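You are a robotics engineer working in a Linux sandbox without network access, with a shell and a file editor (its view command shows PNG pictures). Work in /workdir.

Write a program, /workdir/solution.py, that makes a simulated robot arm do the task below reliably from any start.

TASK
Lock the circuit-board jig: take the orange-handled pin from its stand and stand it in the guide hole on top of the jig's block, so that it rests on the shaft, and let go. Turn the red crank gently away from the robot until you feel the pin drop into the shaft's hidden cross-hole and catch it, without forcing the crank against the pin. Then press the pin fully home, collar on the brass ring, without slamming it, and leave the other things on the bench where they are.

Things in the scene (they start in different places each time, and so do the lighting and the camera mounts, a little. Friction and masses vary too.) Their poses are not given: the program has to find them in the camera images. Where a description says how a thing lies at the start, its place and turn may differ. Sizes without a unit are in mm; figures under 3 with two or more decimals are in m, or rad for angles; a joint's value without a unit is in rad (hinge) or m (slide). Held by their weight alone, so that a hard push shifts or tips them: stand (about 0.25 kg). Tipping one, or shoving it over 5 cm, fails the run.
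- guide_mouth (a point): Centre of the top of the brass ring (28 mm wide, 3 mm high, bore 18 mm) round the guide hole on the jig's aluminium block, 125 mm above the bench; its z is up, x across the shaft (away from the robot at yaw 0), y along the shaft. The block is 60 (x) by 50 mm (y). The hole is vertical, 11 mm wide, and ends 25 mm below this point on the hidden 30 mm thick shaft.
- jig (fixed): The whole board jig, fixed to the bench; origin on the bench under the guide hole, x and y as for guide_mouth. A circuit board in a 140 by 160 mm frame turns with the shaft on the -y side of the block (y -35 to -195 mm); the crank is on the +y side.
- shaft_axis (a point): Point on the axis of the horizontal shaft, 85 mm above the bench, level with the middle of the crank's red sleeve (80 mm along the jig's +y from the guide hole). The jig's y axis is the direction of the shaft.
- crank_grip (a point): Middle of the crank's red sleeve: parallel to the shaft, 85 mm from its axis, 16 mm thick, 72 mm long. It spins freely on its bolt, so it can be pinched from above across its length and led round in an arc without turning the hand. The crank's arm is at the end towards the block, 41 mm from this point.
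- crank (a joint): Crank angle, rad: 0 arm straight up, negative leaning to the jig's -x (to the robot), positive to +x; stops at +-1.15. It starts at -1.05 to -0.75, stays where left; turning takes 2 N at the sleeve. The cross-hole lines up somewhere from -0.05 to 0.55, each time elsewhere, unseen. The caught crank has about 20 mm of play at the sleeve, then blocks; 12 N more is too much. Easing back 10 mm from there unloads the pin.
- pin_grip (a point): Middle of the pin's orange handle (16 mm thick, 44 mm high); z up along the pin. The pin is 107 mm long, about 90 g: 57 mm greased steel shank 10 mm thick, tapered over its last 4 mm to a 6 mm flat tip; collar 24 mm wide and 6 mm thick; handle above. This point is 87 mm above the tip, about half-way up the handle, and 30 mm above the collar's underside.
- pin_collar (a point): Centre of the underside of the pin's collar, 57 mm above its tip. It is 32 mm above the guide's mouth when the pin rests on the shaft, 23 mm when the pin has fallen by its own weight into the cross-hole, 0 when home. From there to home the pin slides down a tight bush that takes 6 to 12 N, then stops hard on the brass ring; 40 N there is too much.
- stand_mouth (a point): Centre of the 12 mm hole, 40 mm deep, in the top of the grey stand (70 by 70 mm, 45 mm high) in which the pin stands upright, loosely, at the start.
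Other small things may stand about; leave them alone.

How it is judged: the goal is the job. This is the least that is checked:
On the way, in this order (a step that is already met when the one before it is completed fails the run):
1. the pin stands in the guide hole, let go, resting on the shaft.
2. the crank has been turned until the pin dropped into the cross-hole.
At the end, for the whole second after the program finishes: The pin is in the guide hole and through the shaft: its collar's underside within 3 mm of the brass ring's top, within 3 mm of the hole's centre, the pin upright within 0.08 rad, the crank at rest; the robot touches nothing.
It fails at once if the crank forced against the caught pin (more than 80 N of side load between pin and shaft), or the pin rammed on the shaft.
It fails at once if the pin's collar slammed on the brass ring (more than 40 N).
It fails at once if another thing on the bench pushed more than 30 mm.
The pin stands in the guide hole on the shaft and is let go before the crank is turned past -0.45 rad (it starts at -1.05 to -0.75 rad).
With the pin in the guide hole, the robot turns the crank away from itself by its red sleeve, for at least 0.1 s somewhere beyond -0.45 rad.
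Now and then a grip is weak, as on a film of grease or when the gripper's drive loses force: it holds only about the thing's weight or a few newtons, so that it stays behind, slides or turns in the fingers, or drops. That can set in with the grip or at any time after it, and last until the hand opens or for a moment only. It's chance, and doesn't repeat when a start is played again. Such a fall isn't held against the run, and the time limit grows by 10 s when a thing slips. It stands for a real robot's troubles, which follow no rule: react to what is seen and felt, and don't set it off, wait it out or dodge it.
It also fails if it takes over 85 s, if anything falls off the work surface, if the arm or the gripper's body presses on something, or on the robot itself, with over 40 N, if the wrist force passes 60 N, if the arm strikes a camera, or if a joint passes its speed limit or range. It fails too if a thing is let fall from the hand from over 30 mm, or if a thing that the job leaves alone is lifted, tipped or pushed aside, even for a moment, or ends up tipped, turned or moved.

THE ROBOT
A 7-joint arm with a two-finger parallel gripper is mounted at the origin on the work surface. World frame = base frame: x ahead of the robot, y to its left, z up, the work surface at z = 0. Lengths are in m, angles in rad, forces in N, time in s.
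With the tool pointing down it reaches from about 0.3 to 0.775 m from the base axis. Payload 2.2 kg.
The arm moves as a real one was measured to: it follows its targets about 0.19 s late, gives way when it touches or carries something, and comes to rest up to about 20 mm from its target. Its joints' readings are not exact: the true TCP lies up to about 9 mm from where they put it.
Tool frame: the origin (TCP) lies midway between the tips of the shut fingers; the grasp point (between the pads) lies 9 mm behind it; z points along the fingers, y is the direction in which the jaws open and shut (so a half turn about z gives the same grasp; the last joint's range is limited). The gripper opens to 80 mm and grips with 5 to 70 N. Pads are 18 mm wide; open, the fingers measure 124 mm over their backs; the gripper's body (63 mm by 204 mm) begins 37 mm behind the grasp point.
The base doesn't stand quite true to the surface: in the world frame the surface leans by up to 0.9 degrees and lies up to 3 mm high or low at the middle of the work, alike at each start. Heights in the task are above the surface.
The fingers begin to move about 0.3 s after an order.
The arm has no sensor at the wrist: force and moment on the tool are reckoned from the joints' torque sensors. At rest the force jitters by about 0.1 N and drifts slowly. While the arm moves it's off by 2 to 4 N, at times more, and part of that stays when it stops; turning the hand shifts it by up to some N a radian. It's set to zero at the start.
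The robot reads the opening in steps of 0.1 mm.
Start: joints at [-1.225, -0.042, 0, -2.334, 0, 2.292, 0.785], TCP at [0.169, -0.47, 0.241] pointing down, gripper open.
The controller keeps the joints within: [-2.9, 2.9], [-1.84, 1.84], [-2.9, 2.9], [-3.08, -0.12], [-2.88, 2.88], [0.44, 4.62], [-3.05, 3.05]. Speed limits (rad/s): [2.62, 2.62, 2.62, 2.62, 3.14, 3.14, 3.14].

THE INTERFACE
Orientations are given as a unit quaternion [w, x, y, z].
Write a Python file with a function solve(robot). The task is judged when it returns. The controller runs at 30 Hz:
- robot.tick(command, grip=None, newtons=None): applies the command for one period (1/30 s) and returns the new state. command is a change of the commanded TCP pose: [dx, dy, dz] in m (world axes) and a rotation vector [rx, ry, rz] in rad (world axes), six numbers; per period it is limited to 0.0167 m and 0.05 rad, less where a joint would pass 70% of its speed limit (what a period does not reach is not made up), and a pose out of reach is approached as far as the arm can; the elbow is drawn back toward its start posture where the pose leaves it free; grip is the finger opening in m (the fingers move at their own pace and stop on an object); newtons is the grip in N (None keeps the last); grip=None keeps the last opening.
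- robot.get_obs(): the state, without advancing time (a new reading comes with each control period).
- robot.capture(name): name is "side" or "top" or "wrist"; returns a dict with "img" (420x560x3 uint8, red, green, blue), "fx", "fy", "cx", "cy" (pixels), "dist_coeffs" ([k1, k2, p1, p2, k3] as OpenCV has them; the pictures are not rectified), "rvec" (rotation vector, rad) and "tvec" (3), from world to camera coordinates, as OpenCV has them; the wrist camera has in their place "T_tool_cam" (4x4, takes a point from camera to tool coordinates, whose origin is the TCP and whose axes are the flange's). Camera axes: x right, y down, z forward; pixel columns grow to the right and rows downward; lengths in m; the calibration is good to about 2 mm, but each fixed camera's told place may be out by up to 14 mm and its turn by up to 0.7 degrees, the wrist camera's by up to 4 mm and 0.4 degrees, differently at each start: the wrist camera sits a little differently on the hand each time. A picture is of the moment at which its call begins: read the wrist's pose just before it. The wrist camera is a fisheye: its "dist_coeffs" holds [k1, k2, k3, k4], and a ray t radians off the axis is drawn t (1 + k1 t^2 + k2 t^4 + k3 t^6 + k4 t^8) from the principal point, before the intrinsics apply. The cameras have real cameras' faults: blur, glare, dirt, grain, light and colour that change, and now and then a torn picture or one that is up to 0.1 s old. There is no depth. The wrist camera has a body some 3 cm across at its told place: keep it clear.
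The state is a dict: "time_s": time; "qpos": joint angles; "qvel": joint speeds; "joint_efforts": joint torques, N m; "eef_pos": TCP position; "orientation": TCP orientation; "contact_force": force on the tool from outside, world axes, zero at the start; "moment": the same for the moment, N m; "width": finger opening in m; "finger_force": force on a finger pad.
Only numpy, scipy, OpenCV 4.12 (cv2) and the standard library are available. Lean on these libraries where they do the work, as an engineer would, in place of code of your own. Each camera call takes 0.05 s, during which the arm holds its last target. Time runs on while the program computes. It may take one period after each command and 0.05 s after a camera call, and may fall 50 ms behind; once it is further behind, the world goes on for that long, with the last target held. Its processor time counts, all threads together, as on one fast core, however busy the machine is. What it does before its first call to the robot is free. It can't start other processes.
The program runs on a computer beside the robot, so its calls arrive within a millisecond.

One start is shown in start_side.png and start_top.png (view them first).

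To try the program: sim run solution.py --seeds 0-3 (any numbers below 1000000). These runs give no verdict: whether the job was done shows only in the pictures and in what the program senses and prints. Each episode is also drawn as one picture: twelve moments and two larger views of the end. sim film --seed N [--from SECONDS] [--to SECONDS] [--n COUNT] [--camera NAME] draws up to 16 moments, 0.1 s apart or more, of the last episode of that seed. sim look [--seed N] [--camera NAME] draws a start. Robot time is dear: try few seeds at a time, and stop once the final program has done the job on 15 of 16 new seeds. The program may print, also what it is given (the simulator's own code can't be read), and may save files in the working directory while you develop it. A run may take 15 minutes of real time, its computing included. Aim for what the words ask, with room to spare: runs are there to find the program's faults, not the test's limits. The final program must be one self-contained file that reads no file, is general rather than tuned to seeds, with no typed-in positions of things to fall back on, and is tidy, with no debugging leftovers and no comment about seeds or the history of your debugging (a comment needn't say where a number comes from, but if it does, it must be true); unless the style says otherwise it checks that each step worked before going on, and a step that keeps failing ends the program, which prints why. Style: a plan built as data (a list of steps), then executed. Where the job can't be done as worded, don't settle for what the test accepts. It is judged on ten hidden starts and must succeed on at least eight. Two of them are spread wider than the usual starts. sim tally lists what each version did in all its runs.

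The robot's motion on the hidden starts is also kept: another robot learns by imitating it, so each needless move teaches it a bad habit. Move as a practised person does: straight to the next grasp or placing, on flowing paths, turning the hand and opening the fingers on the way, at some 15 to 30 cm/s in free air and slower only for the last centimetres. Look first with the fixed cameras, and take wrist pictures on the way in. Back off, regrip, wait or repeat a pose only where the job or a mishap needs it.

View /workdir/start_side.png

View /workdir/start_top.png

```bash
cd /workdir; ls -la; sim --help; sim run --help; sim look --help; sim film --help; nproc; python3 -c "import cv2,scipy,numpy;print(cv2.__version__,scipy.__version__,numpy.__version__)"; python3 -c "import matplotlib"
```

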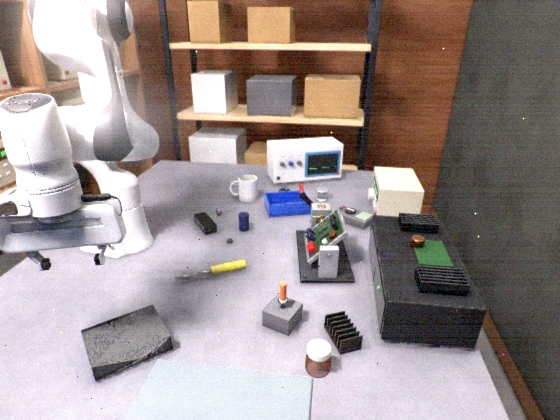

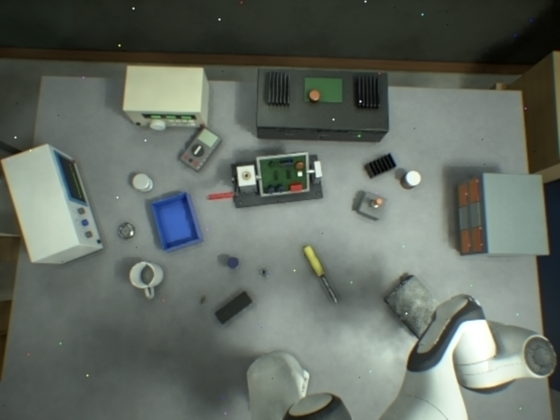

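```text
total 676
drwxr-xr-x  3 agent agent   4096 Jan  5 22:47 .
drwxr-xr-x 23 root  root    4096 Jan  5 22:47 ..
drwxr-xr-x  2 agent agent   4096 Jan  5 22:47 pics
-rw-r--r--  1 agent agent 418213 Jan  1  1970 start_side.png
-rw-r--r--  1 agent agent 257620 Jan  1  1970 start_top.png
usage: sim [-h] {run,look,film,tally} ...

positional arguments:
  {run,look,film,tally}

options:
  -h, --help            show this help message and exit
usage: sim run [-h] [--seeds SEEDS] [--film] program

positional arguments:
  program

options:
  -h, --help     show this help message and exit
  --seeds SEEDS
  --film
usage: sim look [-h] [--seed SEED] [--camera CAMERA]

options:
  -h, --help       show this help message and exit
  --seed SEED
  --camera CAMERA
usage: sim film [-h] [--seed SEED] [--from START] [--to STOP] [--n N]
                [--camera CAMERA]

options:
  -h, --help       show this help message and exit
  --seed SEED
  --from START
  --to STOP
  --n N
  --camera CAMERA
4
4.12.0 1.16.1 2.3.5
Traceback (most recent call last):
  File "<string>", line 1, in <module>
    import matplotlib
ModuleNotFoundError: No module named 'matplotlib'
```

```bash
cd /workdir; mkdir -p d; cat > cap.py <<'E'
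import numpy as np, pickle, time, os
def solve(robot):
    o=robot.get_obs()
    D={'obs':o}
    for n in ('top','side','wrist'):
        D[n]=[robot.capture(n) for _ in range(2)]
        print(n,{k:np.round(v,4).tolist() for k,v in D[n][0].items() if k!='img'})
    print(o)
    pickle.dump(D,open('d/cap_%d.pkl'%int(abs(D['top'][0]['tvec'][0])*1e7),'wb'))
E
time sim run cap.py --seeds 0-1; ls d pics; sim look --seed 0 --camera wrist
```

```text
seed 0: ran (1.6 s)
  peaks (forces smoothed over 0.04 s; joint_speed as a share of its limit): {'wrist_N': 0.05, 'joint_speed': 0.0}
  printed:
    top {'fx': 384.8017, 'fy': 384.8017, 'cx': 279.5, 'cy': 209.5, 'dist_coeffs': [-0.05, 0.06, 0.0, 0.0, 0.0], 'rvec': [2.1196, -2.1447, 0.209], 'tvec': [0.0172, 0.5261, 1.1585]}
    side {'fx': 381.2812, 'fy': 380.2575, 'cx': 281.4688, 'cy': 217.2788, 'dist_coeffs': [-0.0518, 0.0537, 0.0002, 0.0012, -0.0175], 'rvec': [2.0173, 0.1293, -0.0879], 'tvec': [-0.5077, 0.0776, 1.2345]}
    wrist {'fx': 189.9567, 'fy': 169.0617, 'cx': 281.5358, 'cy': 212.6967, 'dist_coeffs': [-0.0148, -0.0311, 0.0098, -0.001], 'T_tool_cam': [[0.0006, -0.9507, -0.3101, 0.0674], [1.0, 0.0007, -0.0001, 0.0128], [0.0003, -0.3101, 0.9507, -0.0911], [0.0, 0.0, 0.0, 1.0]]}
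    {'time_s': 0.0, 'qpos': array([-1.22510160e+00, -3.34293450e-02,  1.02795882e-04, -2.33365497e+00,
           -1.43304314e-05,  2.29239198e+00,  7.85402729e-01]), 'qvel': array([-0.00238457, -0.00100014, -0.00197378,  0.00074027,  0.00148255,
            0.00326018,  0.00015804]), 'joint_efforts': array([ 2.72392477e-01, -2.82737324e+01,  2.94316567e-01,  2.12437229e+01,
            4.55067009e-01,  2.48846543e+00, -1.85442460e-02]), 'eef_pos': array([ 0.16928437, -0.46988319,  0.23729191]), 'orientation': array([-0.00224603,  0.81820842, -0.57490837, -0.00320886]), 'contact_force': array([0., 0., 0.]), 'moment': array([-0.00230974, -0.00149402, -0.00347421]), 'finger_force': 0.0, 'width': 0.080496}
seed 1: ran (1.6 s)
  peaks (forces smoothed over 0.04 s; joint_speed as a share of its limit): {'wrist_N': 0.05, 'joint_speed': 0.0}
  printed:
    top {'fx': 384.8017, 'fy': 384.8017, 'cx': 279.5, 'cy': 209.5, 'dist_coeffs': [-0.05, 0.06, 0.0, 0.0, 0.0], 'rvec': [2.0767, -2.1658, 0.2043], 'tvec': [0.0576, 0.5107, 1.1733]}
    side {'fx': 381.2812, 'fy': 380.2575, 'cx': 281.4688, 'cy': 217.2788, 'dist_coeffs': [-0.0518, 0.0537, 0.0002, 0.0012, -0.0175], 'rvec': [2.0392, 0.0914, -0.108], 'tvec': [-0.5088, 0.0927, 1.2294]}
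    wrist {'fx': 189.9567, 'fy': 169.0617, 'cx': 281.5358, 'cy': 212.6967, 'dist_coeffs': [-0.0148, -0.0311, 0.0098, -0.001], 'T_tool_cam': [[0.0006, -0.9507, -0.3101, 0.0674], [1.0, 0.0007, -0.0001, 0.0128], [0.0003, -0.3101, 0.9507, -0.0911], [0.0, 0.0, 0.0, 1.0]]}
    {'time_s': 0.0, 'qpos': array([-1.22509985e+00, -3.34277342e-02,  1.00344730e-04, -2.33365672e+00,
           -1.38339264e-05,  2.29239663e+00,  7.85399255e-01]), 'qvel': array([-0.00203597, -0.00011481,  0.00257442,  0.00280259,  0.00178179,
            0.00145066,  0.00084102]), 'joint_efforts': array([ 2.76965308e-01, -2.82397062e+01,  3.10674205e-01,  2.12842273e+01,
            4.85377124e-01,  2.50153388e+00, -1.90770049e-02]), 'eef_pos': array([ 0.16928415, -0.46988342,  0.23729076]), 'orientation': array([-0.00224585,  0.81820913, -0.57490737, -0.0032082 ]), 'contact_force': array([0., 0., 0.]), 'moment': array([ 0.00342838, -0.00784399,  0.00232072]), 'finger_force': 0.0, 'width': 0.080496}
2 run
d:
cap_171925.pkl
cap_575664.pkl

pics:
picture: /workdir/pics/look_1.png

real	0m4.558s
user	0m0.018s
sys	0m0.009s
```

```bash
cd /workdir; for s in 1 2 3 4 5 6 7 8 9 10 11 12; do sim look --seed $s --camera top; done; for s in 1 2 3 4 5 6; do sim look --seed $s --camera side; done; ls pics; python3 -c "
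import cv2,numpy as np
I=[cv2.imread('pics/look_%d.png'%i) for i in range(2,20)]
print(I[0].shape)
cv2.imwrite('a.png',np.vstack([np.hstack(I[i:i+3]) for i in (0,3,6,9)]))
cv2.imwrite('b.png',np.vstack([np.hstack(I[i:i+3]) for i in (12,15)]))
"
```

View /workdir/a.png

View /workdir/b.png

View /workdir/pics/look_1.png

```text
picture: /workdir/pics/look_2.png
picture: /workdir/pics/look_3.png
picture: /workdir/pics/look_4.png
picture: /workdir/pics/look_5.png
picture: /workdir/pics/look_6.png
picture: /workdir/pics/look_7.png
picture: /workdir/pics/look_8.png
picture: /workdir/pics/look_9.png
picture: /workdir/pics/look_10.png
picture: /workdir/pics/look_11.png
picture: /workdir/pics/look_12.png
picture: /workdir/pics/look_13.png
picture: /workdir/pics/look_14.png
picture: /workdir/pics/look_15.png
picture: /workdir/pics/look_16.png
picture: /workdir/pics/look_17.png
picture: /workdir/pics/look_18.png
picture: /workdir/pics/look_19.png
look_1.png
look_10.png
look_11.png
look_12.png
look_13.png
look_14.png
look_15.png
look_16.png
look_17.png
look_18.png
look_19.png
look_2.png
look_3.png
look_4.png
look_5.png
look_6.png
look_7.png
look_8.png
look_9.png
(420, 560, 3)
```

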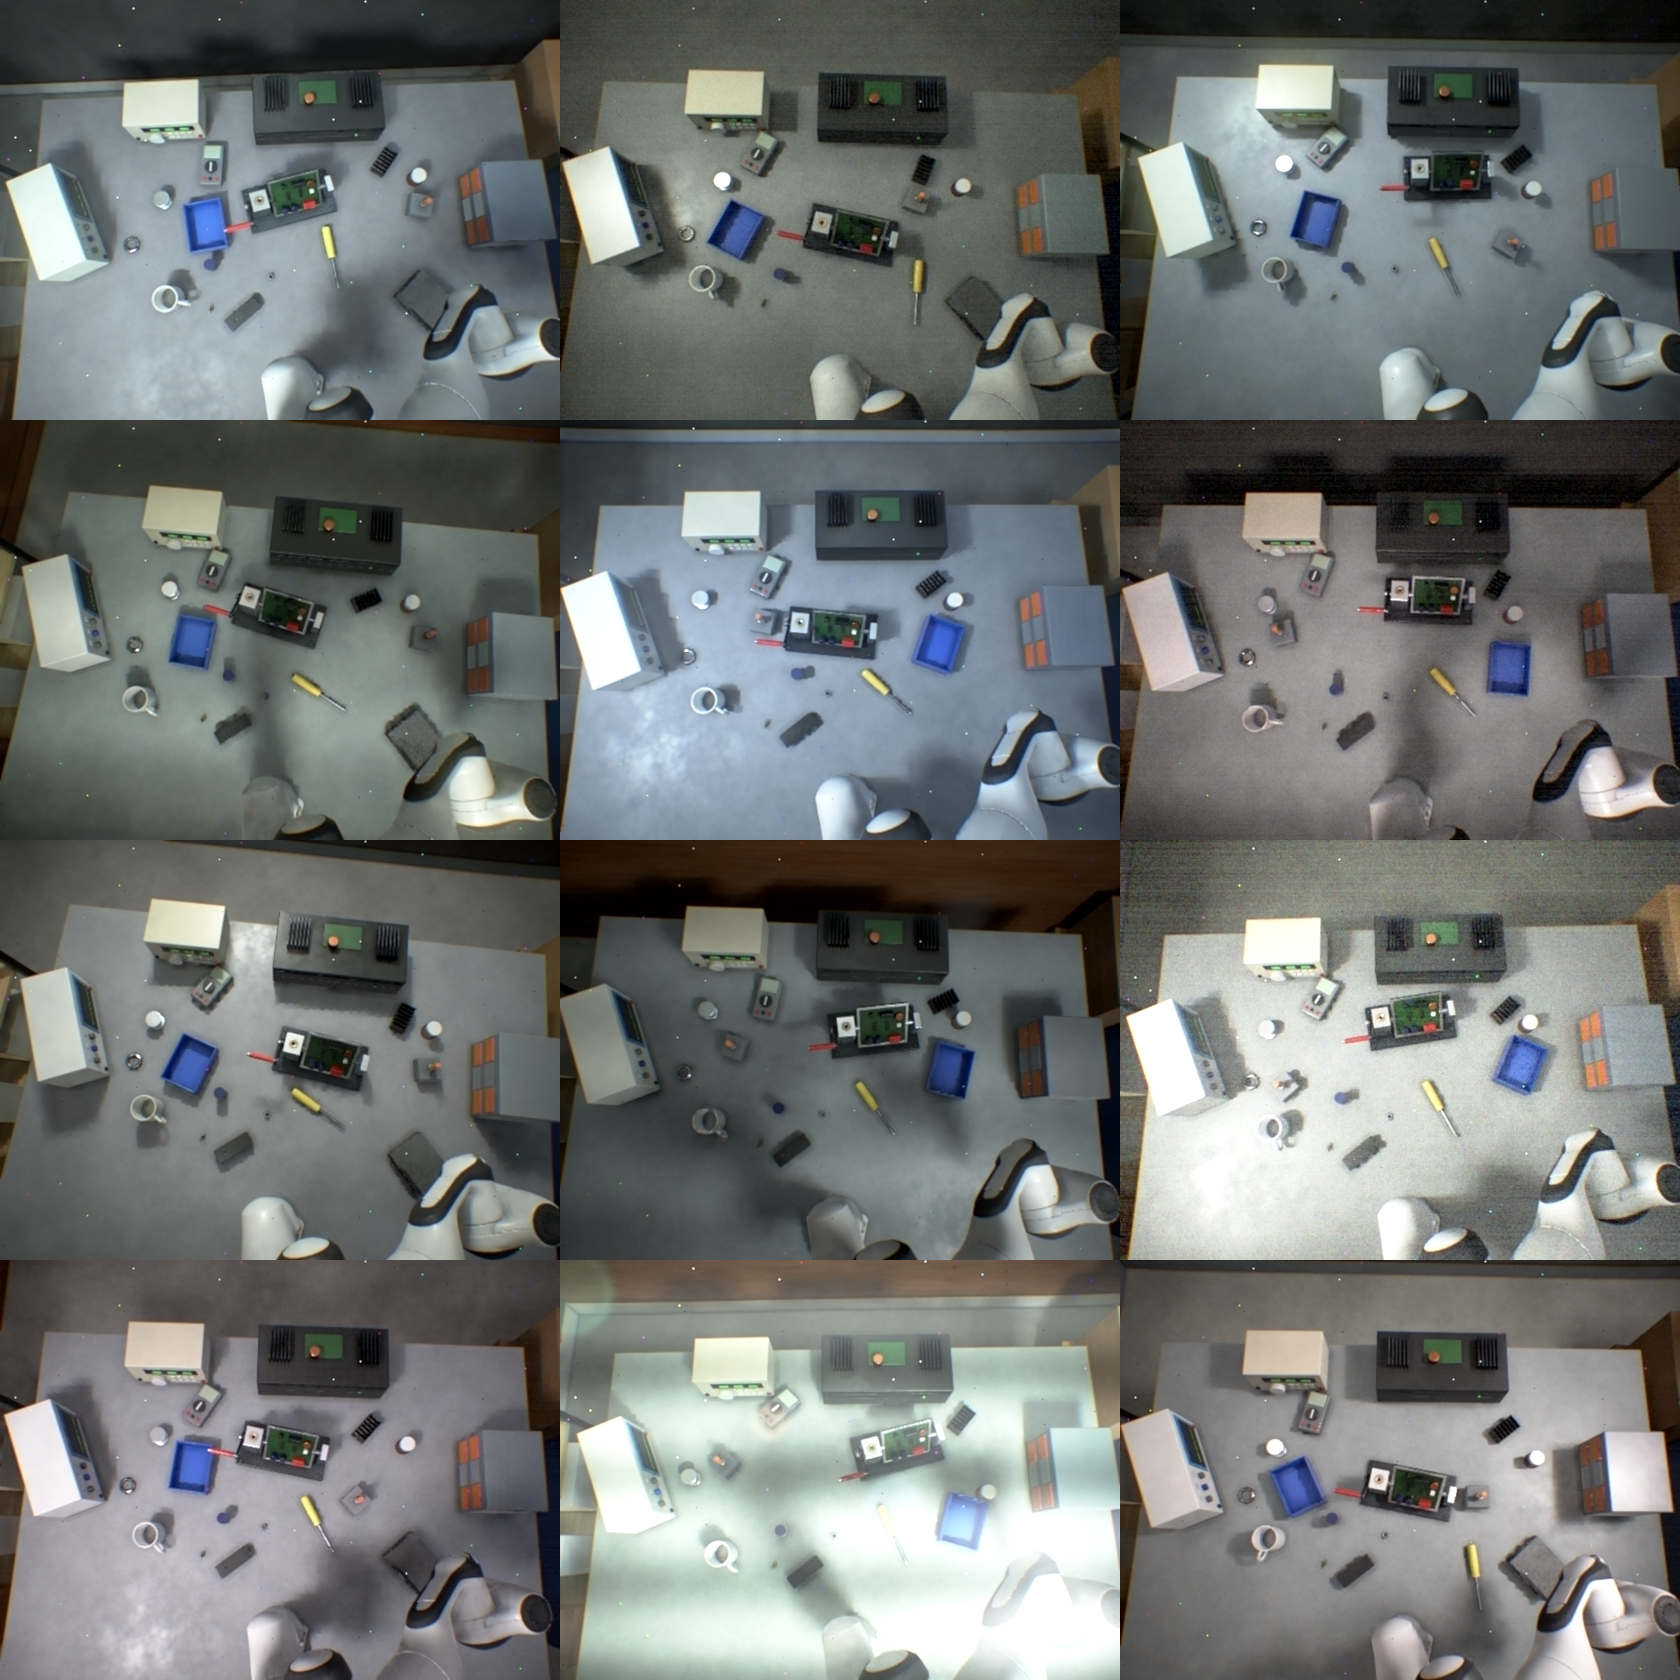

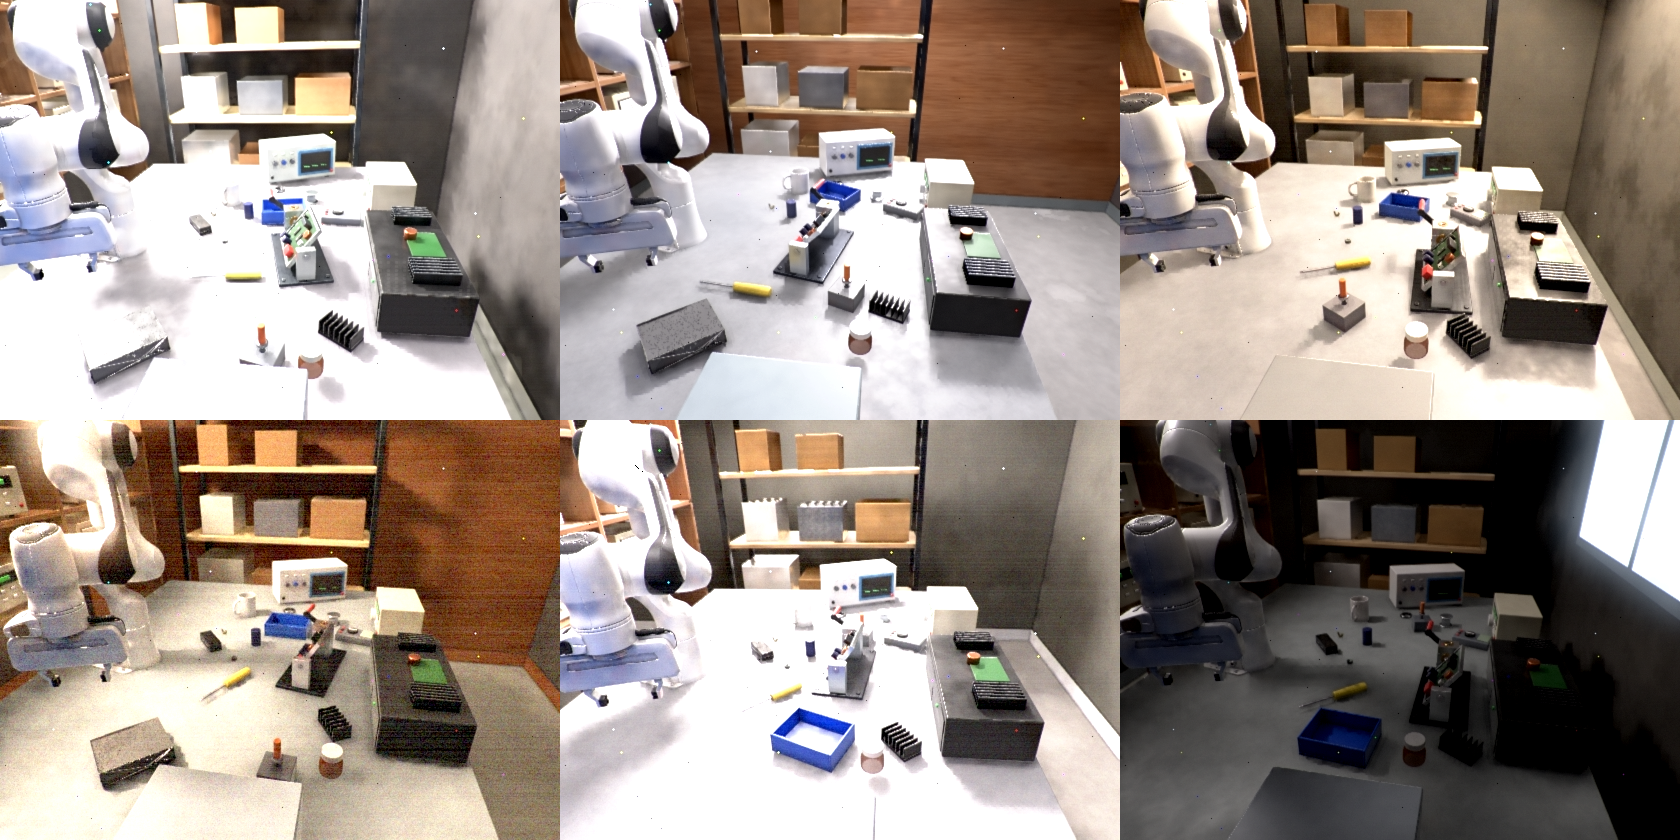

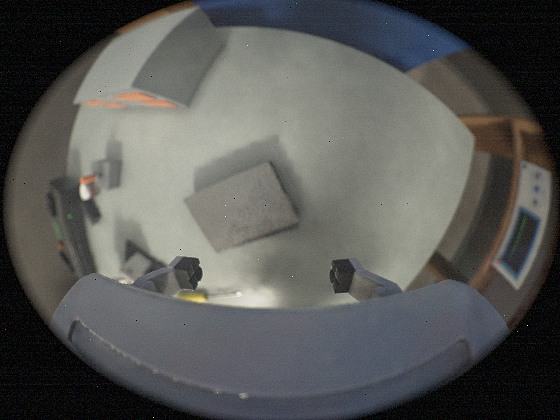

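```bash
cd /workdir; rm d/*; cat > cap.py <<'E'
import numpy as np, pickle
def solve(robot):
    D={'obs':robot.get_obs()}
    for n in ('top','side','wrist'):
        D[n]=[robot.capture(n) for _ in range(3 if n=='top' else 1)]
    pickle.dump(D,open('d/cap.pkl','wb'))
E
for s in $(seq 0 19); do sim run cap.py --seeds $s >/dev/null; mv d/cap.pkl d/cap$s.pkl; done; ls pics | tail -5
cat > v1.py <<'E'
import cv2,numpy as np,pickle
def ortho(c,z,x0=.3,x1=.8,y0=-.5,y1=.5,r=.001):
    X,Y=np.meshgrid(np.arange(x1,x0,-r),np.arange(y1,y0,-r),indexing='ij')
    P=np.stack([X,Y,0*X+z],-1).reshape(-1,3)
    K=np.array([[c['fx'],0,c['cx']],[0,c['fy'],c['cy']],[0,0,1]])
    uv=cv2.projectPoints(P,np.array(c['rvec']),np.array(c['tvec']),K,np.array(c['dist_coeffs']))[0].reshape(*X.shape,2).astype('f4')
    return cv2.remap(c['img'],uv,None,cv2.INTER_CUBIC)[...,::-1]
I=[ortho(pickle.load(open(f'd/cap{s}.pkl','rb'))['top'][0],.125) for s in (0,1,5,8,9,11)]
cv2.imwrite('a.png',np.vstack([np.hstack(I[i:i+2]) for i in (0,2,4)]))
for n in 'top','side':
  c=pickle.load(open(f'd/cap0.pkl','rb'))[n][0]; print(-cv2.Rodrigues(np.array(c['rvec']))[0].T@c['tvec'])
E
python3 v1.py
```

View /workdir/a.png

```text
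look_5.png
look_6.png
look_7.png
look_8.png
look_9.png
[0.30809101 0.02855483 1.23430558]
[ 0.64697612 -1.00213973  0.60395235]
```

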